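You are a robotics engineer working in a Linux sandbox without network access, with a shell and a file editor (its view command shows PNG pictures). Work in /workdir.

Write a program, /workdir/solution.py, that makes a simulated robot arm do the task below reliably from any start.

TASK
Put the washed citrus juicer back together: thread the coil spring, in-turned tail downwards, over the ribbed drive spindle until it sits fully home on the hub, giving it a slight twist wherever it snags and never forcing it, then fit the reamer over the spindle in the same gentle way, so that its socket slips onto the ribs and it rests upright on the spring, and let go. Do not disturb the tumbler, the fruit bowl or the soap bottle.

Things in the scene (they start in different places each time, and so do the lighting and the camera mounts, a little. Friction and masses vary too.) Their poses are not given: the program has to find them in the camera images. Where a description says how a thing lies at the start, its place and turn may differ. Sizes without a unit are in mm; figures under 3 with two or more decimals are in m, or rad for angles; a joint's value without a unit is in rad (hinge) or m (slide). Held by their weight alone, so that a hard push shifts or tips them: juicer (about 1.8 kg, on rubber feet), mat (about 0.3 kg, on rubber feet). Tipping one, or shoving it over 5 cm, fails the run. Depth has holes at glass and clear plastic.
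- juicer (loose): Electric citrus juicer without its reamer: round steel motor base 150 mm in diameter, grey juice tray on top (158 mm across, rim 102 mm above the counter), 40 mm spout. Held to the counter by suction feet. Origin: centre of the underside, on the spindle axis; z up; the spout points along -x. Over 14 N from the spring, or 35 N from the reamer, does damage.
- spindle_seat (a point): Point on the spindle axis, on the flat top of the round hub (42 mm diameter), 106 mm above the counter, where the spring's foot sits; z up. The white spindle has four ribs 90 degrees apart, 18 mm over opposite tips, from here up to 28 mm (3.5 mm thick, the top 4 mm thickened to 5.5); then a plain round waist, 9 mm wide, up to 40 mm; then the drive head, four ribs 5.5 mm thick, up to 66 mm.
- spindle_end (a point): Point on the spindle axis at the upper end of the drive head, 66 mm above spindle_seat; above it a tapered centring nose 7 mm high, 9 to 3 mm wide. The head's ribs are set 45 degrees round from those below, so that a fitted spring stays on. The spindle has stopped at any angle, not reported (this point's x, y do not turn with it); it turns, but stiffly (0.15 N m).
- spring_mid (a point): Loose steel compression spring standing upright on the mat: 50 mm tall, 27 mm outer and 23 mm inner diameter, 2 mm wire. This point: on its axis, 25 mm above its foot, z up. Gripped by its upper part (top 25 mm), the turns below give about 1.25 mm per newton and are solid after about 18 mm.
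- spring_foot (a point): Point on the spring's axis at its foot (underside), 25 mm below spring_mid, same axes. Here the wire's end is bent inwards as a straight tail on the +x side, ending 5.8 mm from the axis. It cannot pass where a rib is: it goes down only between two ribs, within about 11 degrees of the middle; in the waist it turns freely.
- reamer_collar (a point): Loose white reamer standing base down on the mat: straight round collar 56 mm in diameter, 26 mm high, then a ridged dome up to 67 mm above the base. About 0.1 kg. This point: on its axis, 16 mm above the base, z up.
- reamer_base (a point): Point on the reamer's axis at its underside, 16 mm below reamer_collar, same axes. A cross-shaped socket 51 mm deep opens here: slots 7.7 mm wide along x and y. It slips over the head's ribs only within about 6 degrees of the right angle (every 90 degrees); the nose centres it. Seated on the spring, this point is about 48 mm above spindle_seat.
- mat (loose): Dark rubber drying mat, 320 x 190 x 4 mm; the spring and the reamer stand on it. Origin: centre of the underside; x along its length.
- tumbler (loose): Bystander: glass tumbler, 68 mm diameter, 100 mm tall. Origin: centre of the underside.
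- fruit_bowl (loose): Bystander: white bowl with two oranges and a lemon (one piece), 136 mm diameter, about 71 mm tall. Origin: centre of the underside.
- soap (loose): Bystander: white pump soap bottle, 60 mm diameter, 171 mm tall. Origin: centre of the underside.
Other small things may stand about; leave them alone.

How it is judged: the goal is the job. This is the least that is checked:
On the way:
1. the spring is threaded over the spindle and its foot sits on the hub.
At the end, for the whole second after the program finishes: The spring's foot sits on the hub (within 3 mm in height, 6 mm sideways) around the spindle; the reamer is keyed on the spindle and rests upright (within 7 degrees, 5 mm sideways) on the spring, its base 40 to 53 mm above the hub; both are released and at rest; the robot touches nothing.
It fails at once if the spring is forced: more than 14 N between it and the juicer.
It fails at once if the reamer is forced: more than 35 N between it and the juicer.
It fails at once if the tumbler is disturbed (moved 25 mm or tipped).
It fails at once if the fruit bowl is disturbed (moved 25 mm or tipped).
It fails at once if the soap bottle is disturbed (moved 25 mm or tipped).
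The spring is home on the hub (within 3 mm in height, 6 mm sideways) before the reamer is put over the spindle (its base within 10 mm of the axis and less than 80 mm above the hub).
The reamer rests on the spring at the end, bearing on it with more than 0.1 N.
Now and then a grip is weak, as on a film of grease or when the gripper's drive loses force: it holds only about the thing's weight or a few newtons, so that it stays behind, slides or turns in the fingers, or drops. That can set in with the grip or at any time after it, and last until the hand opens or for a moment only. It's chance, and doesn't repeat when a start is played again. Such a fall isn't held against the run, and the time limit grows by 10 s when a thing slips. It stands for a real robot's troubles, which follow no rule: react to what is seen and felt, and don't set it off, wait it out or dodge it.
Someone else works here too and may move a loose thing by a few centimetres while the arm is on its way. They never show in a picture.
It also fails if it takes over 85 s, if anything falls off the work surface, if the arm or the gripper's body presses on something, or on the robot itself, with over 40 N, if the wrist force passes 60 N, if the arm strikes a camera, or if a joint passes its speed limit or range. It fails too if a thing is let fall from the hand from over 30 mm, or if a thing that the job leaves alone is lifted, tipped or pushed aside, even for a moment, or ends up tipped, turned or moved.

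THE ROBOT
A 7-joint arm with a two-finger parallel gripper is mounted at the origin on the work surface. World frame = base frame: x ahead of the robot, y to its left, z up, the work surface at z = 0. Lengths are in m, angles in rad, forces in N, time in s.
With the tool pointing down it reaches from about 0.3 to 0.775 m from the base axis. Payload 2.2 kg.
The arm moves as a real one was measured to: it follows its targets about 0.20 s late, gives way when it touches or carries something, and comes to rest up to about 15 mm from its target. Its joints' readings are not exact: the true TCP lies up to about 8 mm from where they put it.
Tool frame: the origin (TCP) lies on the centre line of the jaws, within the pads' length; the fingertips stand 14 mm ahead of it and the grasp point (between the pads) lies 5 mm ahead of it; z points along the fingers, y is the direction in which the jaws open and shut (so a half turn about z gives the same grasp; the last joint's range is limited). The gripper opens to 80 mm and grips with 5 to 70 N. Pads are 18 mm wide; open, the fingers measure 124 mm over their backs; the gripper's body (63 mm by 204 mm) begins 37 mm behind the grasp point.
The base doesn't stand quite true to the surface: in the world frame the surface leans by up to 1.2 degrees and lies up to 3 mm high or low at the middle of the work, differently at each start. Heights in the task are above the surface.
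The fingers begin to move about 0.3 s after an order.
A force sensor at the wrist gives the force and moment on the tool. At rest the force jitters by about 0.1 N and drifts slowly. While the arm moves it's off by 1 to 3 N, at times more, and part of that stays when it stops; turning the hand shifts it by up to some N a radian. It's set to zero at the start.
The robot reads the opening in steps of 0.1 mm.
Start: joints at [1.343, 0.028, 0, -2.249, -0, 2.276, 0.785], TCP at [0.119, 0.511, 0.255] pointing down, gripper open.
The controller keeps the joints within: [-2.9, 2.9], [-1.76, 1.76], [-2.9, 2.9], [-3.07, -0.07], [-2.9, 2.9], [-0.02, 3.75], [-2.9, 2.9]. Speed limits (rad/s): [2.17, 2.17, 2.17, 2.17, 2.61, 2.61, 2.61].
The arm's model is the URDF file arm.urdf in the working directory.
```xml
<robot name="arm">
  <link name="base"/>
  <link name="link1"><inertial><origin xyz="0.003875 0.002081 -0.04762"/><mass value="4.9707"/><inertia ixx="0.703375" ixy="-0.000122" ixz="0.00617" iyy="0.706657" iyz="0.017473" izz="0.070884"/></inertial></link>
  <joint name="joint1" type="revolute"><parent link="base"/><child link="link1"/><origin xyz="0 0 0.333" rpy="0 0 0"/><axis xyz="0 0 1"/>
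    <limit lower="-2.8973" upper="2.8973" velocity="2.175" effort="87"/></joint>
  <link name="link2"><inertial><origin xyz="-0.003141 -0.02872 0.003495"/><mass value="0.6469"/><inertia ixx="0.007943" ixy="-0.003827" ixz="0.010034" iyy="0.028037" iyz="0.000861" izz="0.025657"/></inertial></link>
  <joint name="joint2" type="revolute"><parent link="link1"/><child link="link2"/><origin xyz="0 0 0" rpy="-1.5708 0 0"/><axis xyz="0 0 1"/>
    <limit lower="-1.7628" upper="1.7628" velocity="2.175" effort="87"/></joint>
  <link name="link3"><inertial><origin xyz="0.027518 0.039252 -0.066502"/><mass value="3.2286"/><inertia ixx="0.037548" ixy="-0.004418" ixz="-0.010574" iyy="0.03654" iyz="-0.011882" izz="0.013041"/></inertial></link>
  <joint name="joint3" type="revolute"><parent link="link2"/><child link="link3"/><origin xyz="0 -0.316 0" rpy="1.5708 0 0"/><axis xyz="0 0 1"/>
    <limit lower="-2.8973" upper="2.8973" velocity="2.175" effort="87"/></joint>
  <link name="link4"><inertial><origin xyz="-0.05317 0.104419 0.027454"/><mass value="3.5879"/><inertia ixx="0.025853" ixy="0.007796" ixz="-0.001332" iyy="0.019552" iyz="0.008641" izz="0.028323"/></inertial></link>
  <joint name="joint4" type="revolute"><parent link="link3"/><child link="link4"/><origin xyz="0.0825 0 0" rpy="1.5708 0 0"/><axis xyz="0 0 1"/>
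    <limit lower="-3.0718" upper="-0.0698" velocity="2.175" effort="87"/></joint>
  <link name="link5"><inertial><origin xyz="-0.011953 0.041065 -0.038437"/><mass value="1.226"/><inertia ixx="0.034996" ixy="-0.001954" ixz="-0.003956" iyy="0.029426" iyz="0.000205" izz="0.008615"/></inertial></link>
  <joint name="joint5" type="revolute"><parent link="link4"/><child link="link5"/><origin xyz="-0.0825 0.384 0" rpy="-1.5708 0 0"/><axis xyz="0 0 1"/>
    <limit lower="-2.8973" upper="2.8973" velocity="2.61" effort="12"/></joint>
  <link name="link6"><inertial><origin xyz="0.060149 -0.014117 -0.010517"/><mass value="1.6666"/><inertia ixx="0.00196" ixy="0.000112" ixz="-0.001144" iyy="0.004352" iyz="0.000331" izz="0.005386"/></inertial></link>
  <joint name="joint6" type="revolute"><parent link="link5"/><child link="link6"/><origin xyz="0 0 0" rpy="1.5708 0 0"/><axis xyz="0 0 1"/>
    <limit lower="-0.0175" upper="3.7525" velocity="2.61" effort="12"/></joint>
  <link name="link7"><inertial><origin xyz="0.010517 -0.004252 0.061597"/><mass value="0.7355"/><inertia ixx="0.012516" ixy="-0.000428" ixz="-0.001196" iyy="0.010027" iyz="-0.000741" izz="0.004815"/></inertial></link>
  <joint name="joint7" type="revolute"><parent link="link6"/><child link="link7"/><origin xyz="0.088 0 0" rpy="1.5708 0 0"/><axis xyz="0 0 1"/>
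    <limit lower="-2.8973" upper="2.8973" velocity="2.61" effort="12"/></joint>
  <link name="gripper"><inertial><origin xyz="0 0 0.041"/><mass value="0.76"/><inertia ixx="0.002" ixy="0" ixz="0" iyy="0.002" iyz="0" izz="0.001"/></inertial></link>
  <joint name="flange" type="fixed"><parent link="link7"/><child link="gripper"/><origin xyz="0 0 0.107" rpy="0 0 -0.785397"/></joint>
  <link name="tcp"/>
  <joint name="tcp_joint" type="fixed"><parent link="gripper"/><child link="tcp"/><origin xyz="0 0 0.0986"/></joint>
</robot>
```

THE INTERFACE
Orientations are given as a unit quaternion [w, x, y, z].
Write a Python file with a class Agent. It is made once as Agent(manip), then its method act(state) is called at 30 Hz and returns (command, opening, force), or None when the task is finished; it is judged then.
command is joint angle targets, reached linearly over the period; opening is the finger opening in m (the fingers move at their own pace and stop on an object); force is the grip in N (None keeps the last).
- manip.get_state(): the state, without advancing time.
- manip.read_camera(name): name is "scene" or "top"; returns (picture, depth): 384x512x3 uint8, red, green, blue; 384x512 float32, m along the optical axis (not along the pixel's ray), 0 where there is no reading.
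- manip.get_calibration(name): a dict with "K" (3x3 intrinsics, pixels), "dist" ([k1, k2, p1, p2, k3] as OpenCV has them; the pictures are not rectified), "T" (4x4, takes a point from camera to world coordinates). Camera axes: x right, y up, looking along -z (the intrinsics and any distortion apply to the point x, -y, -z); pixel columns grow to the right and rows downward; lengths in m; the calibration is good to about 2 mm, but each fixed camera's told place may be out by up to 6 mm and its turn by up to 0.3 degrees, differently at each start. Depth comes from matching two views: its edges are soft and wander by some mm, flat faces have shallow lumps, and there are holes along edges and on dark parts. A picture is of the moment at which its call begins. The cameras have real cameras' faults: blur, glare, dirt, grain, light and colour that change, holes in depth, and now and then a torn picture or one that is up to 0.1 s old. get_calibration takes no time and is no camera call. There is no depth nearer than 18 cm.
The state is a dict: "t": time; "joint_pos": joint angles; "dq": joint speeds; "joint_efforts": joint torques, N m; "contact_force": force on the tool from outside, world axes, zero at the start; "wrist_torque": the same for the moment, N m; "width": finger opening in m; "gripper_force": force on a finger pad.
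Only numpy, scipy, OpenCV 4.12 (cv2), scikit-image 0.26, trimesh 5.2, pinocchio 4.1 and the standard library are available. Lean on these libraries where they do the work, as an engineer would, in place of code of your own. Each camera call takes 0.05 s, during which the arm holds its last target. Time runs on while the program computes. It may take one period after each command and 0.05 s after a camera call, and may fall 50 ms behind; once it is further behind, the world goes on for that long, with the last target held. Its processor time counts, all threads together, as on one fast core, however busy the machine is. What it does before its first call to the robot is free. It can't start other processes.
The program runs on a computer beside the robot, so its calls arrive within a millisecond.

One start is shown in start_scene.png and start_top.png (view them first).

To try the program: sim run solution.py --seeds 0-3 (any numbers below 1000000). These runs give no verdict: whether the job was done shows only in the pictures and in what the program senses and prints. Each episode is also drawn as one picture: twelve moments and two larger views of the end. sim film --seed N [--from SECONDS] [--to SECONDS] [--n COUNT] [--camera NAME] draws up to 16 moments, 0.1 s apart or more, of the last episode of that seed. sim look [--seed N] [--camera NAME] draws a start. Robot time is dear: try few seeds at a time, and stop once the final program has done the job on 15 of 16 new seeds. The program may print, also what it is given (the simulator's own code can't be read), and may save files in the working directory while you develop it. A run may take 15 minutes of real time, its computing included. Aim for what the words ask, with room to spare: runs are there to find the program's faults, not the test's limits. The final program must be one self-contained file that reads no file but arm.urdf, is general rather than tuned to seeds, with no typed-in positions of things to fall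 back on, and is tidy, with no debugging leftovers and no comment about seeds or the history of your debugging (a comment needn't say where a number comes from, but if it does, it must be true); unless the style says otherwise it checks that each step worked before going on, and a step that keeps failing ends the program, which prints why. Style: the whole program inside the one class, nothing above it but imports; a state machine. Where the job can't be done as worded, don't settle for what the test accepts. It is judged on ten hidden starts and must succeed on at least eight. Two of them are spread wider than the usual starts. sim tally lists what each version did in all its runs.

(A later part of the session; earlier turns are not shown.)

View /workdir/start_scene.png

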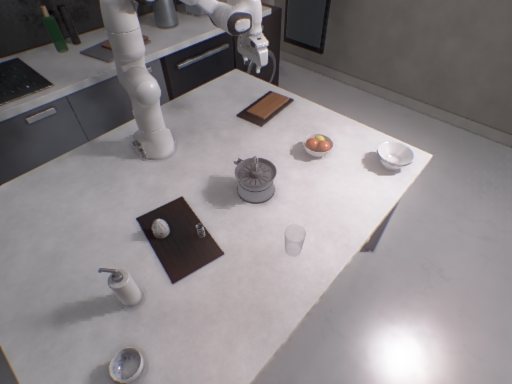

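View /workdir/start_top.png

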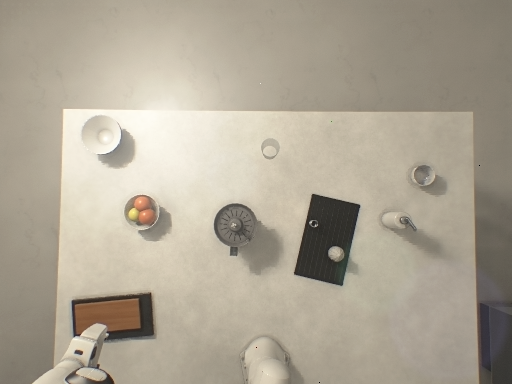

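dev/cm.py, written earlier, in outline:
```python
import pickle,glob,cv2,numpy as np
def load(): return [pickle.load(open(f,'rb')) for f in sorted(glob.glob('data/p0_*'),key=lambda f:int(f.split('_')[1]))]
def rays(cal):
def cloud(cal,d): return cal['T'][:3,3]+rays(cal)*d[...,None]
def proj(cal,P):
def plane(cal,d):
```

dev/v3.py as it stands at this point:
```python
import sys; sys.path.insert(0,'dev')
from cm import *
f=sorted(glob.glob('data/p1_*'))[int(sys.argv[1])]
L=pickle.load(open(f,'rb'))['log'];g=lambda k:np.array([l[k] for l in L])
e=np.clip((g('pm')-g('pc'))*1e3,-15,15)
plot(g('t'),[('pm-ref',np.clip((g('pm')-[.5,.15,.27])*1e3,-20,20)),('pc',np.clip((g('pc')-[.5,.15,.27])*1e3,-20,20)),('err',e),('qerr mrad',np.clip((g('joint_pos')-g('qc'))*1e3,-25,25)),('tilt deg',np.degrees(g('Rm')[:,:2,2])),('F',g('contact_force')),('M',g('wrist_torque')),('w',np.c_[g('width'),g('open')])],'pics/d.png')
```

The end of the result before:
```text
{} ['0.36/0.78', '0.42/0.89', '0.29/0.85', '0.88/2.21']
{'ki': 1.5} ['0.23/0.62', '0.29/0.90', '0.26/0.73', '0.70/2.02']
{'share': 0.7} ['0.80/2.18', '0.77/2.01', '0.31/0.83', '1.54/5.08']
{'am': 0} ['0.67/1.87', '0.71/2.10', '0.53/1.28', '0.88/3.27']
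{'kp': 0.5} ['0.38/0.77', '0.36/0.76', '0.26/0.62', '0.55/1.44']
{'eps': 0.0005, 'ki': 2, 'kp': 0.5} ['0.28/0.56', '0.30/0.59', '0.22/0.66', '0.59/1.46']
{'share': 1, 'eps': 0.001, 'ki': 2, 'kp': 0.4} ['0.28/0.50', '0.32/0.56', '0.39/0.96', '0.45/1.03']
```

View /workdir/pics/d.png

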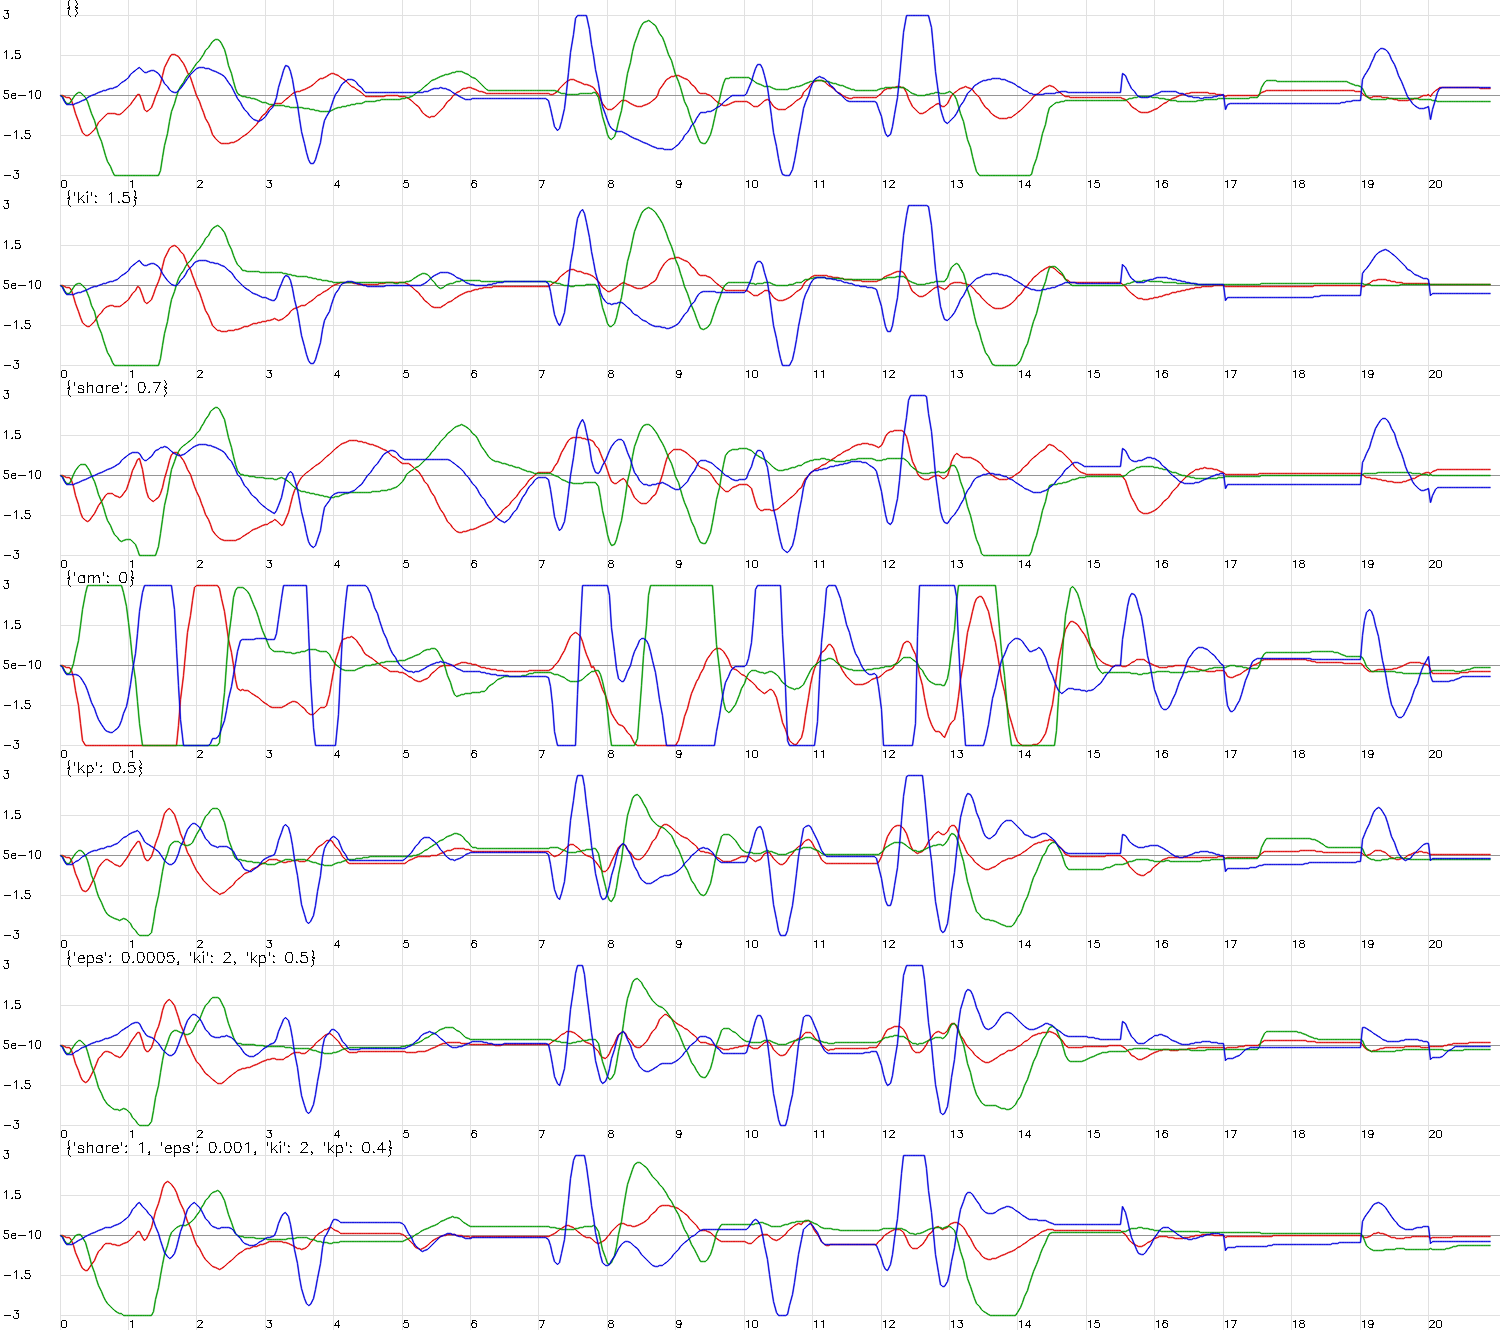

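```bash
cd /workdir; cat > solution.py <<'E'
from collections import Counter, deque
from types import SimpleNamespace

import cv2
import numpy as np
import pinocchio as pin


class Agent:
    """Puts the spring and the reamer back on the juicer's spindle.

    The cameras place things to within a centimetre or so. The spindle is then found by touch,
    which also ties the top camera to the arm. Each part is centred in the hand by two crossed
    grips, lowered under a force limit, and twisted only while it snags.

    A state machine: each state is a generator that yields once per control period and returns
    the name of the next state. Heights are above the counter, or above the hub where said.
    """

    DT = 1 / 30
    MAX_VISITS = 4

    # The things.
    MAT, RIM, HUB, TRAY_RADIUS = 0.004, 0.102, 0.106, 0.079
    HEAD_TOP, NOSE_TOP, HEAD_WIDTH = 0.066, 0.073, 0.018       # above the hub
    SPRING_WIDTH, SPRING_GIVE = 0.027, 0.00125
    REAMER_WIDTH, REAMER_HEIGHT, REAMER_SEAT = 0.056, 0.067, 0.048
    DOME = ((0.021, 0.026), (0.031, 0.024), (0.041, 0.020), (0.051, 0.014), (0.058, 0.007))

    # The hand. Positions are those of the point between the fingertips.
    TIP, PALM, OPEN = 0.014, 0.046, 0.08
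    SPRING_HOLD = 0.038                     # fingertips above the spring's foot
    REAMER_HOLD = REAMER_HEIGHT - PALM      # fingertips above the reamer's base
    SPRING_GRIP, REAMER_GRIP, LIGHT_GRIP = 15.0, 45.0, 8.0
    CRUISE = 0.235
    WRIST_RANGE = 2.6

    # The arm's own controller and friction, fitted to logged joint torques.
    JOINT_K = np.diag([40.0, 30, 50, 25, 35, 25, 10])
    JOINT_D = np.diag([5.5, 7, 5.3, 5.6, 3, 2, 1.2])
    FLANGE_K = np.repeat([400.0, 15], 3)
    FLANGE_D = np.repeat([33.0, 2], 3)
    FRICTION = np.array([0.71, 0.97, 0.7, 0.84, 0.6, 0.61, 0.39])
    HOLDING_TORQUE = np.array([0.3, -0.9, 0.3, 0.95, 0, 0, 0])
    DELAY = 3                               # periods

    def __init__(self, manip):
        self.manip = manip
        self.model = pin.buildModelFromUrdf("arm.urdf")
        self.data = self.model.createData()
        self.tcp_frame = self.model.getFrameId("tcp")
        self.flange_frame = self.model.getFrameId("gripper")
        self.top, self.scene = self.make_camera("top"), self.make_camera("scene")

        self.opening, self.grip = self.OPEN, self.LIGHT_GRIP
        self.goal = self.yaw = self.plan = None
        self.trim = self.HOLDING_TORQUE.copy()
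        self.yielding = None                # (direction, stiffness) along which the hand gives way
        self.up = np.array([0.0, 0.0, 1.0])

        self.readings = deque(maxlen=6)
        self.drift_normal, self.drift_moment = 0.1 * np.eye(3), np.zeros((3, 6))
        self.drift = np.zeros((3, 6))
        self.zero = np.zeros(6)

        self.places = {}                    # as the top camera has them
        self.sightings = {}                 # the same things as the scene camera had them
        self.obstacles = np.zeros((0, 3))
        self.offset = np.zeros(2)           # from the top camera's places to the arm's
        self.datum = np.zeros(3)            # a point on the counter, for the arm
        self.state = "survey"
        self.routine = self.run()

    def act(self, state):
        self.sense(state)
        if next(self.routine, "over") == "over":
            return None
        return self.servo(), self.opening, self.grip

    def run(self):
        visits = Counter()
        while self.state not in ("done", "failed"):
            visits[self.state] += 1
            if visits[self.state] > self.MAX_VISITS:
                self.state = self.report("failed", f"it still fails after {self.MAX_VISITS} tries")
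            else:
                self.state = yield from getattr(self, self.state)()
        yield from self.wait(0.2)

    def report(self, next_state, why):
        print(f"{self.time:.1f} s, {self.state}: {why} -> {next_state}")
        return next_state

    # ------------------------------------------------------------------ states

    def survey(self):
        """Find everything while the arm is out of the way."""
        self.capture(self.top, self.scene)
        lean = (self.top.plane + self.scene.plane)[:2] / 2
        self.up = np.append(-lean, 1) / np.hypot(np.linalg.norm(lean), 1)
        juicer = self.find_juicer(self.top, self.top.origin[:2], 0.5)
        other = None if juicer is None else self.find_juicer(self.scene, juicer, 0.04)
        if other is None:
            yield from self.wait(0.2)
            return self.report("survey", "the juicer is not seen by both cameras")
        self.scene.shift = other - juicer
        self.offset = 0.4 * self.scene.shift
        self.places["juicer"] = self.sightings["juicer"] = juicer
        self.datum = np.append(juicer, 0)
        for part in ("reamer", "spring"):
            if not self.locate(part):
                self.scene.shift = np.zeros(2)
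                yield from self.wait(0.2)
                return self.report("survey", f"the {part} is not seen on the mat")
        self.datum[:2] = (juicer + self.places["spring"]) / 2
        self.map_obstacles()
        return "feel_spindle"

    def feel_spindle(self):
        """Pinch the drive head from two sides for its axis, then touch its nose for its height."""
        self.opening = 0.064
        if not (yield from self.approach("juicer", self.CRUISE - 0.025, self.yaw - 0.8)):
            return self.report("failed", "the juicer is lost from sight")
        self.tare()
        if (yield from self.lower(self.HUB + 0.046, 0.07, 3.5)):
            yield from self.look_again("juicer")
            return self.report("feel_spindle", "a finger met something beside the spindle")
        good = 0
        for attempt in range(4):
            shift = yield from self.pinch(0.045)
            if abs(self.width - self.HEAD_WIDTH) < 0.003:
                good += 1
                if good >= 2 and abs(shift) < 0.007:
                    break
            else:
                good = 0
            yield from self.release(0.036 if good >= 2 else 0.056)
            yield from self.move(yaw=self.yaw + self.free_side() * np.pi / 2)
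        else:
            yield from self.release(0.064)
            yield from self.look_again("juicer")
            return self.report("feel_spindle", "the fingers do not close on the spindle")
        axis = self.goal.copy()
        yield from self.release(0.034)
        self.tare()
        if not (yield from self.lower(self.HUB + self.NOSE_TOP - self.PALM - 0.018, 0.025, 1.5)):
            return self.report("feel_spindle", "the palm does not meet the spindle's nose")
        self.datum = self.tip - self.up * (self.HUB + self.NOSE_TOP - self.PALM)
        self.offset = self.slide(axis, 0)[:2] - self.foot_of("juicer")
        return self.report("pick_spring", f"spindle found, {np.round(self.offset * 1000, 1)} mm off")

    def pick_spring(self):
        height = self.MAT + self.SPRING_HOLD
        self.opening = 0.052
        turn = yield from self.approach_part("spring", height, height + 0.07)
        if turn is None:
            return self.report("failed", "no upright spring is seen that the hand can reach")
        self.tare()
        if (yield from self.lower(height, 0.08, 2.5)):
            yield from self.look_again("spring")
            return self.report("pick_spring", "a finger met something on the way down")
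        if not (yield from self.crossed_grip(self.SPRING_WIDTH, self.SPRING_GRIP, turn)):
            yield from self.release(0.052)
            yield from self.look_again("spring")
            return self.report("pick_spring", "the fingers do not close on the spring")
        return "carry_spring"

    def carry_spring(self):
        if not (yield from self.approach("juicer", self.HUB + self.NOSE_TOP + self.SPRING_HOLD + 0.014)):
            return self.report("failed", "the juicer is lost from sight")
        if abs(self.width - self.SPRING_WIDTH) > 0.004:
            yield from self.look_again("spring")
            return self.report("pick_spring", "the spring slipped from the fingers")
        self.hold = self.SPRING_HOLD
        return "thread_spring"

    def thread_spring(self):
        yield from self.settle()
        self.tare()
        outcome = yield from self.work_down(self.hold, 0.0, self.SPRING_GIVE, press=2.5, rate=0.6)
        if outcome == "stuck":
            yield from self.move(self.on_spindle(self.height() + 0.006))
            return self.report("thread_spring", "twisting does not free the spring")
        yield from self.release(0.04)
        return self.report("check_spring", outcome)

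    def check_spring(self):
        """Pinch just above a seated spring: the fingers must find the bare drive head."""
        yield from self.move(self.on_spindle(self.HUB + 0.059))
        yield from self.pinch(0.04)
        if self.width > self.HEAD_WIDTH + 0.005:
            self.grip, self.hold = self.SPRING_GRIP, 0.031
            return self.report("thread_spring", "the spring is still up on the ribs")
        yield from self.release(0.04)
        return self.report("pick_reamer", "the spring is home")

    def pick_reamer(self):
        """The dome is taller than the fingers are long, so go down until the palm touches it."""
        height = self.MAT + self.REAMER_HOLD
        self.opening = self.OPEN
        turn = yield from self.approach_part("reamer", height, height + 0.085)
        if turn is None:
            return self.report("failed", "no upright reamer is seen that the hand can reach")
        self.tare()
        early = yield from self.lower(height + 0.012, 0.08, 3.5)
        if early or not (yield from self.lower(height - 0.012, 0.025, 1.5)):
            yield from self.look_again("reamer")
            return self.report("pick_reamer", "the palm does not meet the reamer where it should")
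        self.jump(self.slide(self.goal, self.height() + 0.0005))
        if not (yield from self.crossed_grip(self.REAMER_WIDTH, self.REAMER_GRIP, turn)):
            yield from self.release(self.OPEN)
            yield from self.look_again("reamer")
            return self.report("pick_reamer", "the fingers do not close on the reamer's collar")
        return "carry_reamer"

    def carry_reamer(self):
        if not (yield from self.approach("juicer", self.HUB + self.NOSE_TOP + self.REAMER_HOLD + 0.012)):
            return self.report("failed", "the juicer is lost from sight")
        if abs(self.width - self.REAMER_WIDTH) > 0.004:
            self.opening = self.OPEN
            yield from self.look_again("reamer")
            return self.report("pick_reamer", "the reamer slipped from the fingers")
        return "fit_reamer"

    def fit_reamer(self):
        yield from self.settle()
        self.tare()
        outcome = yield from self.work_down(self.REAMER_HOLD, self.REAMER_SEAT, 0.0, press=3.0, rate=0.5)
        if outcome == "stuck":
            yield from self.move(self.on_spindle(self.height() + 0.006))
            return self.report("fit_reamer", "twisting does not free the reamer")
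        yield from self.release(self.OPEN)
        return self.report("check_reamer", outcome)

    def check_reamer(self):
        yield from self.stand_back("juicer")
        self.capture(self.top, self.scene)
        return "done"

    # ------------------------------------------------------------------ skills

    def approach(self, thing, height, yaw=None):
        """Hover over a thing, and make sure that it has not been moved in the meantime."""
        for _ in range(self.MAX_VISITS):
            yield from self.travel(self.above(thing, height), yaw)
            if self.still_there(thing):
                return True
            self.report(self.state, f"the {thing} is not where it was")
            if not (yield from self.look_again(thing)):
                break
        return False

    def approach_part(self, part, grip_height, height):
        """Hover over a part on the mat; returns the turn there is room for between two grips."""
        for _ in range(self.MAX_VISITS):
            choice = self.plan_grips(part, grip_height)
            if choice is None:
                break
            yield from self.travel(self.above(part, height), choice[0])
            if self.still_there(part):
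                return choice[1]
            self.report(self.state, f"the {part} is not where it was")
            if not (yield from self.look_again(part)):
                break
        return None

    def stand_back(self, thing):
        """Move to where the arm hides the thing from neither camera."""
        bearing = self.bearing(self.places[thing]) + 0.55
        yield from self.travel(np.array([0.38 * np.cos(bearing), 0.38 * np.sin(bearing), self.CRUISE]))

    def look_again(self, thing):
        yield from self.stand_back(thing)
        for _ in range(2):
            self.capture(self.top, self.scene)
            if self.locate(thing):
                self.map_obstacles()
                return True
        return False

    def pinch(self, speed):
        """Close slowly on the spindle with the hand limp, so that it is drawn onto the axis."""
        jaw = self.rotation[:, 1].copy()
        self.yielding, self.grip = (jaw, 0.0), 10.0
        self.opening = self.width
        while self.opening > 0.012:
            self.opening -= speed * self.DT
            yield
        yield from self.wait_for_fingers(0.2)
        shift = (self.tip - self.goal) @ jaw
        self.jump(self.goal + shift * jaw)
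        self.yielding = None
        return shift

    def crossed_grip(self, width, force, turn):
        """Centre a part with a light grip, then take it firmly from the side at right angles."""
        if turn:
            wide = self.opening
            yield from self.close(self.LIGHT_GRIP)
            yield from self.release(wide)
            yield from self.move(yaw=self.yaw + turn)
        yield from self.settle()
        yield from self.close(force)
        return abs(self.width - width) < 0.003

    def work_down(self, hold, seat, give, press, rate):
        """Lower the held part along the spindle, twisting while it snags, until it is seated.

        hold: fingertips above the part's underside; seat: where that ends up above the hub;
        give: how far the part shortens per newton.
        """
        side, twisted, twisting = self.free_side(), 0.0, False
        aside = np.zeros(2)
        height = self.height()
        self.yielding = (self.up, 700.0)
        outcome = "stuck"
        while twisted < 2.2:
            load = self.force[2]
            level = self.height() - self.HUB - hold + give * max(load, 0)
            if level < seat + 0.008 and load > 0.6 * press:
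                outcome = f"seated at {level * 1000:.1f} mm"
                break
            if self.height() < self.HUB + self.NOSE_TOP - self.PALM + 0.002 or level < seat - 0.008:
                outcome = "as low as the hand can go"
                break
            twisting = load > (0.4 if twisting else 0.7) * press
            if twisting:
                self.yaw += side * rate * self.DT
                twisted += rate * self.DT
            elif load < 0.3:
                twisted = max(twisted - 0.02, 0)
            height += np.clip(0.012 * (load - press), -0.025, 0.02) * self.DT * (0.4 if twisting else 1)
            height = max(height, self.height() - 0.01)
            push = np.linalg.norm(self.force[:2])
            if push > 1.2:
                step = 0.003 * self.force[:2] * (1 - 1.2 / push) * self.DT
                aside = np.clip(aside + step, -0.005, 0.005)
            self.goal = self.on_spindle(height) + np.append(aside, 0)
            yield
        self.yielding = None
        self.jump(self.slide(self.goal, self.height() + give * max(self.force[2] - 1, 0)))
        return outcome

    def lower(self, height, speed, limit):
        """Go straight down to a height; stops and returns True on meeting more than limit."""
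        now, pace = self.height(self.goal), 0.0
        while now > height:
            pace = min(speed, pace + 0.4 * self.DT, np.sqrt(0.6 * (now - height)) + 0.005)
            now = max(now - pace * self.DT, height)
            self.goal = self.slide(self.goal, now)
            yield
            if self.force[2] > limit:
                self.jump(self.slide(self.goal, self.height()))
                return True
        return False

    def close(self, force):
        self.opening, self.grip = 0.0, force
        yield from self.wait_for_fingers(0.45)

    def release(self, opening):
        clear = min(self.width + 0.008, opening - 0.001)
        self.opening = opening
        for _ in range(40):
            yield
            if self.width > clear:
                break

    def wait_for_fingers(self, least):
        widths = deque(maxlen=4)
        for period in range(60):
            yield
            widths.append(self.width)
            if period * self.DT >= least and np.ptp(widths) < 0.00025:
                break

    def wait(self, seconds):
        for _ in range(round(seconds / self.DT)):
            yield

    def settle(self):
        for _ in range(30):
            if np.linalg.norm((self.tip - self.goal)[:2]) < 0.0006:
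                break
            yield

    # ------------------------------------------------------------------ motion

    @staticmethod
    def bearing(point):
        return np.arctan2(point[1], point[0])

    def height(self, point=None):
        return ((self.tip if point is None else point) - self.datum) @ self.up

    def slide(self, point, height):
        """The point at the given height on the upright line through point."""
        return point + self.up * (height - self.height(point))

    def foot_of(self, thing):
        """Where the top camera has a thing's axis meet the counter."""
        return self.places[thing] - self.up[:2] * (self.RIM if thing == "juicer" else 0.03)

    def above(self, thing, height):
        foot = self.foot_of(thing) + self.offset
        z = self.datum[2] - (foot - self.datum[:2]) @ self.up[:2] / self.up[2]
        return np.append(foot, z) + self.up * height

    def on_spindle(self, height):
        return self.above("juicer", height)

    def wrist_angle(self, yaw, point):
        """The last joint's angle with the hand pointing down."""
        return self.bearing(point) + np.pi / 4 - yaw

    def free_side(self):
        """The sense of yaw in which the last joint has more room."""
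        return 1.0 if self.wrist_angle(self.yaw, self.goal) > 0 else -1.0

    def travel(self, target, yaw=None):
        """Up to the cruising height, across, and down, with rounded corners."""
        yaw = self.yaw if yaw is None else yaw
        wrist = self.wrist_angle(yaw, target)
        yaw += wrist - np.clip(wrist, -self.WRIST_RANGE, self.WRIST_RANGE)
        yield from self.move(target, yaw, max(self.CRUISE + self.datum[2], self.goal[2], target[2]))
        yield from self.wait(0.15)

    def move(self, target=None, yaw=None, via=None):
        """A free move, swinging about the base; via is a z to cross at."""
        target = self.goal if target is None else target
        yaw0, yaw1 = self.yaw, self.yaw if yaw is None else yaw
        start, end = (np.array([np.hypot(*p[:2]), self.bearing(p), p[2]]) for p in (self.goal, target))
        via = start[2] if via is None else via
        rise, fall = via - start[2], end[2] - via
        swing = end[1] - start[1]
        rise_time, fall_time = (max(2.3 * np.sqrt(abs(d)), self.DT) for d in (rise, fall))
        cross_time = max(2.3 * np.sqrt(np.linalg.norm((target - self.goal)[:2])), 1.25 * abs(swing),
                         0.75 * abs(yaw1 - yaw0), 0.75 * abs(yaw1 - yaw0 - swing), self.DT)
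        cross_start = 0.6 * rise_time
        fall_start = cross_start + max(cross_time - 0.45 * fall_time, 0.7 * cross_time)

        def ease(t, begin, duration):
            u = np.clip((t - begin) / duration, 0, 1)
            return u ** 3 * (10 - 15 * u + 6 * u * u)

        for t in np.arange(0, max(rise_time, cross_start + cross_time, fall_start + fall_time), self.DT) + self.DT:
            radius, angle = start[:2] + (end - start)[:2] * ease(t, cross_start, cross_time)
            z = start[2] + rise * ease(t, 0, rise_time) + fall * ease(t, fall_start, fall_time)
            self.goal = np.array([radius * np.cos(angle), radius * np.sin(angle), z])
            u = np.clip((t - cross_start) / cross_time, 0, 1)
            self.yaw = yaw0 + (yaw1 - yaw0) * u * u * (3 - 2 * u)
            self.learn_drift()
            yield

    def jump(self, point):
        """Put the goal somewhere close by without planning a motion to it."""
        self.goal = point
        self.plan.extend([self.inverse(point, self.yaw)] * self.plan.maxlen)

    def forward(self, q):
        pin.framesForwardKinematics(self.model, self.data, q)
        pose = self.data.oMf[self.tcp_frame]
        return pose.translation + self.TIP * pose.rotation[:, 2], pose.rotation.copy()

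    def jacobian(self, q, frame):
        return pin.computeFrameJacobian(self.model, self.data, q, frame, pin.LOCAL_WORLD_ALIGNED).copy()

    def solver(self, q):
        """The TCP's Jacobian, and its inverse with the third joint kept still."""
        jacobian = self.jacobian(q, self.tcp_frame)
        return jacobian, np.linalg.pinv(jacobian * [1, 1, 0, 1, 1, 1, 1])

    def inverse(self, point, yaw):
        jaw = np.cross(-self.up, [np.cos(yaw), np.sin(yaw), 0])
        jaw /= np.linalg.norm(jaw)
        wanted = np.column_stack([np.cross(jaw, -self.up), jaw, -self.up])
        q = self.plan[-1].copy()
        for _ in range(3):
            tip, rotation = self.forward(q)
            q += self.solver(q)[1] @ np.append(point - tip, pin.log3(wanted @ rotation.T))
        return np.clip(q, self.model.lowerPositionLimit + 0.05, self.model.upperPositionLimit - 0.05)

    def servo(self):
        """Joint targets that make the soft, sticky arm follow the goal to about half a millimetre."""
        q = self.inverse(self.goal, self.yaw)
        speed = (q - self.plan[-1]) / self.DT
        acceleration = np.clip((speed - (self.plan[-1] - self.plan[-2]) / self.DT) / self.DT, -5, 5)
        error = self.plan[-self.DELAY] - self.q
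        self.plan.append(q)
        if abs(self.dq[6]) > 0.05:
            error[6] = 0

        flange = self.jacobian(q, self.flange_frame)
        stiffness = flange.T * self.FLANGE_K @ flange + self.JOINT_K
        damping = flange.T * self.FLANGE_D @ flange + self.JOINT_D
        torque, target, sticking = damping @ speed, q.copy(), error
        if self.yielding is None:
            inertia = pin.crba(self.model, self.data, q) + 0.1 * np.eye(7)
            torque += (inertia + damping * self.DT / 2) @ acceleration
        else:
            direction, rate = self.yielding
            jacobian, inverse = self.solver(q)
            lag = direction @ jacobian[:3] @ error
            given = inverse[:, :3] @ direction * lag
            target, error = target - given, error - given
            torque += jacobian[:3].T @ direction * rate * lag
            if rate == 0:
                sticking = error
        if max(np.abs(speed[:6]).max(), np.abs(self.dq[:6]).max()) < 0.25:
            self.trim += 1.5 * self.DT * stiffness @ np.clip(error, -0.004, 0.004)
            self.trim = np.clip(self.trim, self.HOLDING_TORQUE - 1.5, self.HOLDING_TORQUE + 1.5)
        torque += self.trim + 0.95 * self.FRICTION * np.clip(speed / 0.004 + np.clip(sticking / 0.001, -1, 1), -1, 1)
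        return target + np.linalg.solve(stiffness, torque) + 0.3 * np.clip(error, -0.01, 0.01)

    # ------------------------------------------------------------------ touch

    def sense(self, state):
        self.time, self.width = state["t"], state["width"]
        self.q, self.dq = np.array(state["joint_pos"]), np.array(state["dq"])
        self.tip, self.rotation = self.forward(self.q)
        if self.plan is None:
            self.plan = deque([self.q] * self.DELAY, maxlen=self.DELAY)
            self.goal, self.yaw = self.tip, self.bearing(self.rotation[:, 0])
        self.heading = np.append(self.rotation[:2, 0], 1)
        self.wrench = np.append(state["contact_force"], state["wrist_torque"])
        self.readings.append((self.heading, self.wrench))
        felt = self.wrench - self.heading @ self.drift - self.zero
        self.force, self.torque = felt[:3], felt[3:]

    def learn_drift(self):
        """Collect, in free motion, how the force sensor's zero follows the turn of the hand."""
        weight = 1 / (1 + 10 * self.dq[:6] @ self.dq[:6])
        self.drift_normal += weight * np.outer(self.heading, self.heading)
        self.drift_moment += weight * np.outer(self.heading, self.wrench)

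    def tare(self):
        self.drift = np.linalg.solve(self.drift_normal, self.drift_moment) * [1, 1, 0, 1, 1, 1]
        self.zero = np.mean([wrench - heading @ self.drift for heading, wrench in self.readings], axis=0)
        self.force = self.torque = np.zeros(3)

    # ------------------------------------------------------------------ sight

    def make_camera(self, name):
        calibration = self.manip.get_calibration(name)
        K, dist, pose = (np.array(calibration[key], float) for key in ("K", "dist", "T"))
        axes = pose[:3, :3] * [1, -1, -1]
        pixels = np.dstack(np.meshgrid(np.arange(512.0), np.arange(384.0)))
        normal = cv2.undistortPoints(pixels.reshape(-1, 1, 2), K, dist).reshape(pixels.shape)
        rays = np.dstack([normal, np.ones(pixels.shape[:2])]) @ axes.T
        return SimpleNamespace(name=name, K=K, dist=dist, axes=axes, origin=pose[:3, 3],
                               rays=rays.astype(np.float32), plane=None, shift=np.zeros(2))

    def capture(self, *cameras):
        """The median of three pictures, which drops a torn one, and each pixel's height."""
        def median(a, b, c):
            return np.maximum(np.minimum(a, b), np.minimum(np.maximum(a, b), c))

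        for camera in cameras:
            pictures, depths = zip(*(self.manip.read_camera(camera.name) for _ in range(3)))
            camera.rgb, depth = median(*pictures), median(*depths)
            camera.grey = cv2.cvtColor(camera.rgb, cv2.COLOR_RGB2GRAY)
            camera.holes = depth <= 0
            camera.points = camera.origin.astype(np.float32) + camera.rays * depth[..., None]
            if camera.plane is None:
                camera.plane = self.fit_counter(camera.points[::3, ::3].reshape(-1, 3))
            heights = camera.points @ np.float32([*-camera.plane[:2], 1]) - np.float32(camera.plane[2])
            camera.heights = np.where(camera.holes, np.float32(0), heights)

    @staticmethod
    def fit_counter(points):
        """z = a x + b y + c through the counter within the arm's reach."""
        reach = np.hypot(points[:, 0], points[:, 1])
        points = points[(points[:, 0] > 0.15) & (reach < 0.85) & (np.abs(points[:, 2]) < 0.035)]
        design, keep = np.column_stack([points[:, :2], np.ones(len(points))]), slice(None)
        for _ in range(4):
            plane = np.linalg.lstsq(design[keep], points[keep, 2], rcond=None)[0]
            keep = np.abs(design @ plane - points[:, 2]) < 0.008
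        return plane

    @staticmethod
    def overhead(camera, image, centre, cells, height, cell):
        """The image laid out on a level grid (rows along x) at the given height."""
        steps = np.arange(-cells, cells + 1) * cell
        x, y = np.meshgrid(*(c + steps for c in centre + camera.shift), indexing="ij")
        z = camera.plane[0] * x + camera.plane[1] * y + camera.plane[2] + height
        local = ((np.dstack([x, y, z]) - camera.origin) @ camera.axes).astype(np.float32)
        u, v = local[..., 0] / local[..., 2], local[..., 1] / local[..., 2]
        k1, k2, p1, p2, k3 = camera.dist.astype(np.float32)
        (fx, _, cx), (_, fy, cy) = camera.K[:2].astype(np.float32)
        r2 = u * u + v * v
        radial = 1 + r2 * (k1 + r2 * (k2 + r2 * k3))
        columns = fx * (u * radial + 2 * p1 * u * v + p2 * (r2 + 2 * u * u)) + cx
        rows = fy * (v * radial + p1 * (r2 + 2 * v * v) + 2 * p2 * u * v) + cy
        return cv2.remap(image.astype(np.float32), columns, rows, cv2.INTER_LINEAR)

    @staticmethod
    def ring(radius, cell, blur):
        cells = int((radius + 3 * blur) / cell)
        distance = np.hypot(*np.mgrid[-cells:cells + 1, -cells:cells + 1]) * cell
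        kernel = np.exp(-0.5 * ((distance - radius) / blur) ** 2)
        return (kernel / kernel.sum()).astype(np.float32)

    def vote(self, camera, feature, profile, centre, reach, cell, blur=None):
        """For each place of an upright round body, the feature's mean over its (height, radius) rings."""
        total = 0
        for height, radius in profile:
            ring = self.ring(radius, cell, blur or cell)
            image = feature(height) if callable(feature) else feature
            grid = self.overhead(camera, image, centre, round(reach / cell) + len(ring) // 2, height, cell)
            total = total + cv2.matchTemplate(grid, ring, cv2.TM_CCORR)
        return total / len(profile)

    @staticmethod
    def peak(scores, centre, cell):
        """The place and value of a score map's maximum, interpolated between cells."""
        i, j = np.unravel_index(scores.argmax(), scores.shape)
        place = np.array([i, j], float)
        if 0 < min(i, j) and max(i, j) < len(scores) - 1:
            for axis, (a, b, c) in enumerate((scores[i - 1:i + 2, j], scores[i, j - 1:j + 2])):
                place[axis] += 0.5 * (a - c) / (a - 2 * b + c - 1e-9)
        return centre + (place - len(scores) // 2) * cell, scores[i, j]

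    def find_juicer(self, camera, centre, reach):
        """The tray as a raised disc in depth, refined on its rim's edge in the picture."""
        tray = np.abs(camera.heights - 0.097) < 0.014
        scores = self.vote(camera, tray, [(0.1, 0.045), (0.1, 0.06), (0.1, 0.072)], centre, reach, 0.004)
        scores -= 0.7 * self.vote(camera, tray, [(0.1, 0.087)], centre, reach, 0.004)
        rough, score = self.peak(scores, centre, 0.004)
        if score < 0.45:
            return None
        ring = self.ring(self.TRAY_RADIUS, 0.001, 0.001)
        cells = len(ring) // 2 + 8
        grid = self.overhead(camera, camera.grey, rough, cells, self.RIM, 0.001)
        dx, dy = np.gradient(cv2.GaussianBlur(np.log(grid + 20), (0, 0), 1))
        x, y = np.mgrid[-cells:cells + 1, -cells:cells + 1]
        edges = np.sqrt(np.abs(dx * x + dy * y) / (np.hypot(x, y) + 1e-6)).astype(np.float32)
        return self.peak(cv2.matchTemplate(edges, ring, cv2.TM_CCORR), rough, 0.001)[0]

    def reamer_scores(self, camera, centre, reach, base):
        """How well a pale, free-standing dome on the given level fits at each place."""
        pale = cv2.cvtColor(cv2.blur(camera.rgb, (3, 3)), cv2.COLOR_RGB2HSV)[..., 1] < 90
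        profile = [(base + height, radius) for height, radius in self.DOME]
        scores = self.vote(camera, lambda height: pale * np.exp(-((camera.heights - height) / 0.008) ** 2),
                           profile, centre, reach, 0.003)
        beside = np.abs(camera.heights - base - 0.044) < 0.022
        return scores - 0.5 * self.vote(camera, beside, [(base + 0.036, 0.05)], centre, reach, 0.003)

    def find_reamer(self, camera, centre, reach):
        place, score = self.peak(self.reamer_scores(camera, centre, reach, self.MAT), centre, 0.003)
        return place if score > 0.3 else None

    def spring_scores(self, camera, centre, reach):
        """The spring shows as fine contrast on a small cylinder, and as a low bump in depth."""
        contrast = cv2.absdiff(camera.grey, cv2.medianBlur(camera.grey, 9))
        contrast = np.sqrt(np.maximum(contrast.astype(np.float32) - 4, 0))
        coils = [(height, 0.0125) for height in (0.008, 0.018, 0.028, 0.038, 0.046, 0.053)]
        glint = self.vote(camera, contrast, coils, centre, reach, 0.002)
        glint -= self.vote(camera, contrast, [(0.01, 0.026), (0.05, 0.026)], centre, reach, 0.002, 0.004)
        raised = np.clip((camera.heights - 0.006) / 0.012, -0.4, 1) * ~camera.holes
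        bump = self.vote(camera, raised * (camera.heights < 0.05), [(0.02, 0.008), (0.04, 0.008)],
                         centre, reach, 0.002, 0.004)
        bump -= self.vote(camera, raised, [(0.03, 0.034)], centre, reach, 0.002, 0.004)
        return glint / 3 + bump

    def find_spring(self, camera, centre, reach):
        place, score = self.peak(self.spring_scores(camera, centre, reach), centre, 0.002)
        return place if score > 0.7 else None

    def search_mat(self, centre):
        """The spring's rough place, from both cameras together, among places on the dark mat."""
        cells = 150
        grey = self.overhead(self.top, self.top.grey, centre, cells, self.MAT, 0.002)
        dark = cv2.medianBlur(np.uint8(grey < 0.55 * np.percentile(grey, 70)), 31)
        scores = sum(self.spring_scores(camera, centre, cells * 0.002) for camera in (self.top, self.scene))
        away = np.hypot(*np.mgrid[-cells:cells + 1, -cells:cells + 1]) * 0.002 > 0.045
        place, score = self.peak(cv2.GaussianBlur(scores, (0, 0), 1.5) * dark * away, centre, 0.002)
        return place if score > 1.4 else None

    def locate(self, thing):
        """Update a thing's place from the latest pictures of both cameras."""
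        find = getattr(self, "find_" + thing)
        if thing == "spring":
            centre = self.search_mat(self.places["reamer"])
            place = None if centre is None else find(self.top, centre, 0.012)
        else:
            place = find(self.top, self.places.get(thing, self.top.origin[:2]), 0.5)
        if place is None:
            return False
        self.places[thing], self.sightings[thing] = place, find(self.scene, place, 0.02)
        return True

    def still_there(self, thing):
        """Ask the scene camera, since the hand hides the thing from the top one."""
        before = self.sightings[thing]
        if before is None:
            return True
        self.capture(self.scene)
        now = getattr(self, "find_" + thing)(self.scene, before, 0.02)
        return now is not None and np.linalg.norm(now - before) < 0.006

    def map_obstacles(self):
        """Add what stands on the counter; the tumbler is a hole in both cameras' depth."""
        top = self.top
        raised = cv2.erode(np.uint8((top.heights > 0.015) & (top.heights < 0.2)), np.ones((2, 2))) > 0
        points = np.column_stack([top.points[raised][:, :2], top.heights[raised]])
        wall, centre = [(height, 0.028) for height in (0.03, 0.06, 0.09)], top.origin[:2]
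        scores = [self.vote(camera, camera.holes, wall, centre, 0.5, 0.005) for camera in (top, self.scene)]
        glass, score = self.peak(np.minimum(*scores), centre, 0.005)
        if score > 0.2:
            angles = np.linspace(0, 2 * np.pi, 40)
            rim = glass + 0.036 * np.column_stack([np.cos(angles), np.sin(angles)])
            points = np.vstack([points, np.column_stack([rim, np.full(len(rim), 0.1)])])
        self.obstacles = points

    def plan_grips(self, part, height):
        """The yaw of the first grip and the turn to the second that keep the hand clear of things."""
        place = self.places[part]
        relative = self.obstacles[:, :2] - place
        distance = np.linalg.norm(relative, axis=1)
        near = (distance > 0.038) & (distance < 0.16)
        relative, tops = relative[near], self.obstacles[near, 2]

        step = np.radians(5)
        yaws = self.bearing(place) + np.pi / 4 + np.arange(-self.WRIST_RANGE, self.WRIST_RANGE, step)
        across = np.abs(relative @ [np.cos(yaws), np.sin(yaws)])
        along = np.abs(relative @ [-np.sin(yaws), np.cos(yaws)])
        room = np.full(len(yaws), 0.025)
        for half_x, half_y, underside in ((0.032, 0.102, height + self.PALM),
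                                          (0.012, self.opening / 2 + 0.022, height)):
            gap = np.hypot(np.maximum(across - half_x, 0), np.maximum(along - half_y, 0))
            room = np.minimum(room, gap[tops > underside - 0.012].min(axis=0, initial=1))

        for steps in (18, 14, 10, 0):
            swept = np.lib.stride_tricks.sliding_window_view(room, steps + 1).min(axis=1)
            if swept.max() > 0.01:
                firsts = yaws[:len(swept)][swept > swept.max() - 0.002]
                options = [(yaw, steps * step) for yaw in firsts]
                options += [(yaw + turn, -turn) for yaw, turn in options]
                return min(options, key=lambda option: abs(option[0] - self.yaw))
        return None
E
cat > dev/wrap.py <<'E'

import pickle, time as _t
_Base = Agent
class Agent(_Base):
    def __init__(s, m):
        s._log=[]; s._pics=[]
        class M:
            def get_calibration(_,n): return m.get_calibration(n)
            def read_camera(_,n):
                r=m.read_camera(n); s._pics.append((s.time,s.state,n,r)); return r
        super().__init__(M()); s._id='%d'%(int(_t.time()*1000)%100000000); s._cal={n:m.get_calibration(n) for n in('top','scene')}
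        print('LOG',s._id); s._last=0; s._f=open('/workdir/data/r_%s.pkl'%s._id,'wb'); pickle.dump(('cal',s._cal),s._f)
    def act(s, st):
        r=super().act(st)
        pickle.dump(('log',dict(st,state=s.state,tip=s.tip,goal=s.goal.copy(),yaw=s.yaw,R=s.rotation,F=s.force,M=s.torque,h=s.height(),hg=s.height(s.goal),opening=s.opening,trim=s.trim.copy(),places=dict(s.places),sight=dict(s.sightings),offset=s.offset.copy(),up=s.up,u=None if r is None else r[0])),s._f)
        for p in s._pics: pickle.dump(('pic',p),s._f)
        s._pics.clear(); s._f.flush()
        return r
E
cat > dev/go.sh <<'E'
cd /workdir; cat solution.py dev/wrap.py > dev/logged.py; sim run dev/logged.py --seeds $1 | tee -a dev/runs.txt
E
cat > dev/show.py <<'E'
import sys,re; sys.path.insert(0,'dev')
from cm import *
np.set_printoptions(precision=2,suppress=True,linewidth=150)
def rd(seed):
    txt=open('dev/runs.txt').read(); i=[m for m in re.finditer(r'^seed %s: .*?LOG (\d+)'%seed,txt,re.S|re.M)][-1].group(1)
    f=open('data/r_%s.pkl'%i,'rb');o={'log':[],'pic':[],'cal':[]}
    while 1:
        try:k,v=pickle.load(f)
        except Exception:break
        o[k].append(v)
    return o
if __name__=='__main__':
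    L=rd(sys.argv[1])['log'];a,b=map(float,sys.argv[2:4]) if len(sys.argv)>2 else (0,200)
    L=[l for l in L if a<=l['t']<=b];g=lambda k:np.array([l[k] for l in L])
    yw=np.unwrap(np.arctan2(g('R')[:,1,0],g('R')[:,0,0]));yw+=np.round((g('yaw')[0]-yw[0])/6.283)*6.283
    gd=np.vstack([g('goal')[:1]]*3+[g('goal')[:-3]])
    plot(g('t'),[('h-hub',np.c_[g('h'),g('hg')]*1e3-106),('err',np.clip((g('tip')-gd)*1e3,-8,8)),('xy-spindle',np.clip((g('tip')[:,:2]-L[-1]['places']['juicer']-L[-1]['offset']-L[-1]['up'][:2]*(g('h')[:,None]-.102))*1e3,-8,8)),('yaw',np.degrees(np.c_[yw,g('yaw')])),('F',np.clip(g('F'),-12,12)),('Mz',np.clip(g('M')[:,2],-.2,.2)),('w',np.c_[g('width')*1e3,g('opening')*1e3,g('gripper_force')]),('tilt',np.degrees(g('R')[:,:2,2]+g('up')[:,:2]))],'pics/d.png')
E
cat > dev/off.py <<'E'
import sys,time; sys.path.insert(0,'dev'); sys.path.insert(0,'.')
from cm import *
from solution import Agent
np.set_printoptions(precision=1,suppress=True,linewidth=170)
for d in load():
    class M:
        i=0
        def get_calibration(s,n): return d[n+'_cal']
        def read_camera(s,n): s.i+=1; return d[n][s.i%4]
    a=Agent(M());a.sense(d['st']);t=time.process_time()
    try: next(a.survey());print('FAIL')
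    except StopIteration: pass
    t=time.process_time()-t;a.opening=.052;p1=a.plan_grips('spring',.042);a.opening=.08;p2=a.plan_grips('reamer',.025)
    print({k:v*1e3 for k,v in a.places.items()},[None if v is None else (v-a.places[k])*1e3 for k,v in a.sightings.items()],np.degrees(p1),np.degrees(p2),a.obstacles[-40:].mean(0)*1e3,'%.2f'%t)
E
python3 dev/off.py
```

```text
{'juicer': array([ 541.7, -166.2]), 'reamer': array([562.6, 148.1]), 'spring': array([602.1, 217.4])} [array([0., 0.]), array([0.4, 2.9]), array([-0.3,  2. ])] [100.9 -90. ] [100.8 -90. ] [720.   15.3 100. ] 0.50
{'juicer': array([659.2, 267.8]), 'reamer': array([ 683.2, -140.5]), 'spring': array([ 507.1, -242.6])} [array([0., 0.]), array([ 3.4, -3.7]), array([-5.4,  3.9])] [ 75.5 -90. ] [ 99.4 -90. ] [756.4 -20.5 100. ] 0.52
{'juicer': array([ 485.6, -268.6]), 'reamer': array([595.9, 115.4]), 'spring': array([490.3, 201.8])} [array([0., 0.]), array([-4.2, -3.2]), array([-4.5, -3.8])] [78.4 90. ] [77. 90.] [746.7  33.1 100. ] 0.45
{'juicer': array([649. , 107.5]), 'reamer': array([ 447.7, -236.5]), 'spring': array([ 633.3, -221.7])} [array([0., 0.]), array([-0.6, -2. ]), array([-4.8,  3.8])] [ 76.7 -90. ] [ 78.2 -90. ] [782.8 -42.3 100. ] 0.48
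{'juicer': array([520.7, 256.6]), 'reamer': array([ 552.5, -164.1]), 'spring': array([ 685.4, -141.4])} [array([0., 0.]), array([1.2, 1.8]), array([-7.9,  6. ])] [79.4 90. ] [ 74.5 -90. ] [805.8  -8.2 100. ] 0.45
{'juicer': array([ 613. , -147.6]), 'reamer': array([608., 213.]), 'spring': array([509.5, 169.6])} [array([0., 0.]), array([ 0.6, -3. ]), array([-3.4,  0.5])] [79.4 90. ] [ 75.3 -90. ] [802.7 -24.  100. ] 0.51
{'juicer': array([500.4, 261.3]), 'reamer': array([ 496.4, -132.1]), 'spring': array([ 687.4, -131.5])} [array([0., 0.]), array([ 2.8, -3.8]), array([-2. , -0.3])] [ 75.2 -90. ] [ 76.1 -90. ] [723.   51.2 100. ] 0.51
{'juicer': array([428.5, 313.5]), 'reamer': array([651.2, -97.4]), 'spring': array([ 465. , -180.1])} [array([0., 0.]), array([0.3, 2. ]), array([-5.5,  7.5])] [ 74.9 -90. ] [77.5 90. ] [768.8  21.1 100. ] 0.51
{'juicer': array([426.1, -81.9]), 'reamer': array([688.3, 157.4]), 'spring': array([545.2, 164.4])} [array([0., 0.]), array([-0.8, -4.1]), array([-9.8,  9.9])] [77.8 90. ] [78.9 90. ] [815.8  -5.8 100. ] 0.43
{'juicer': array([ 506.7, -182.3]), 'reamer': array([484.5, 274.7]), 'spring': array([608.3, 374.2])} [array([0., 0.]), array([-0.4, -3.6]), array([-14.1,   3.9])] [92.6 90. ] [ 75.6 -90. ] [807.6 -42.8 100. ] 0.45
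```

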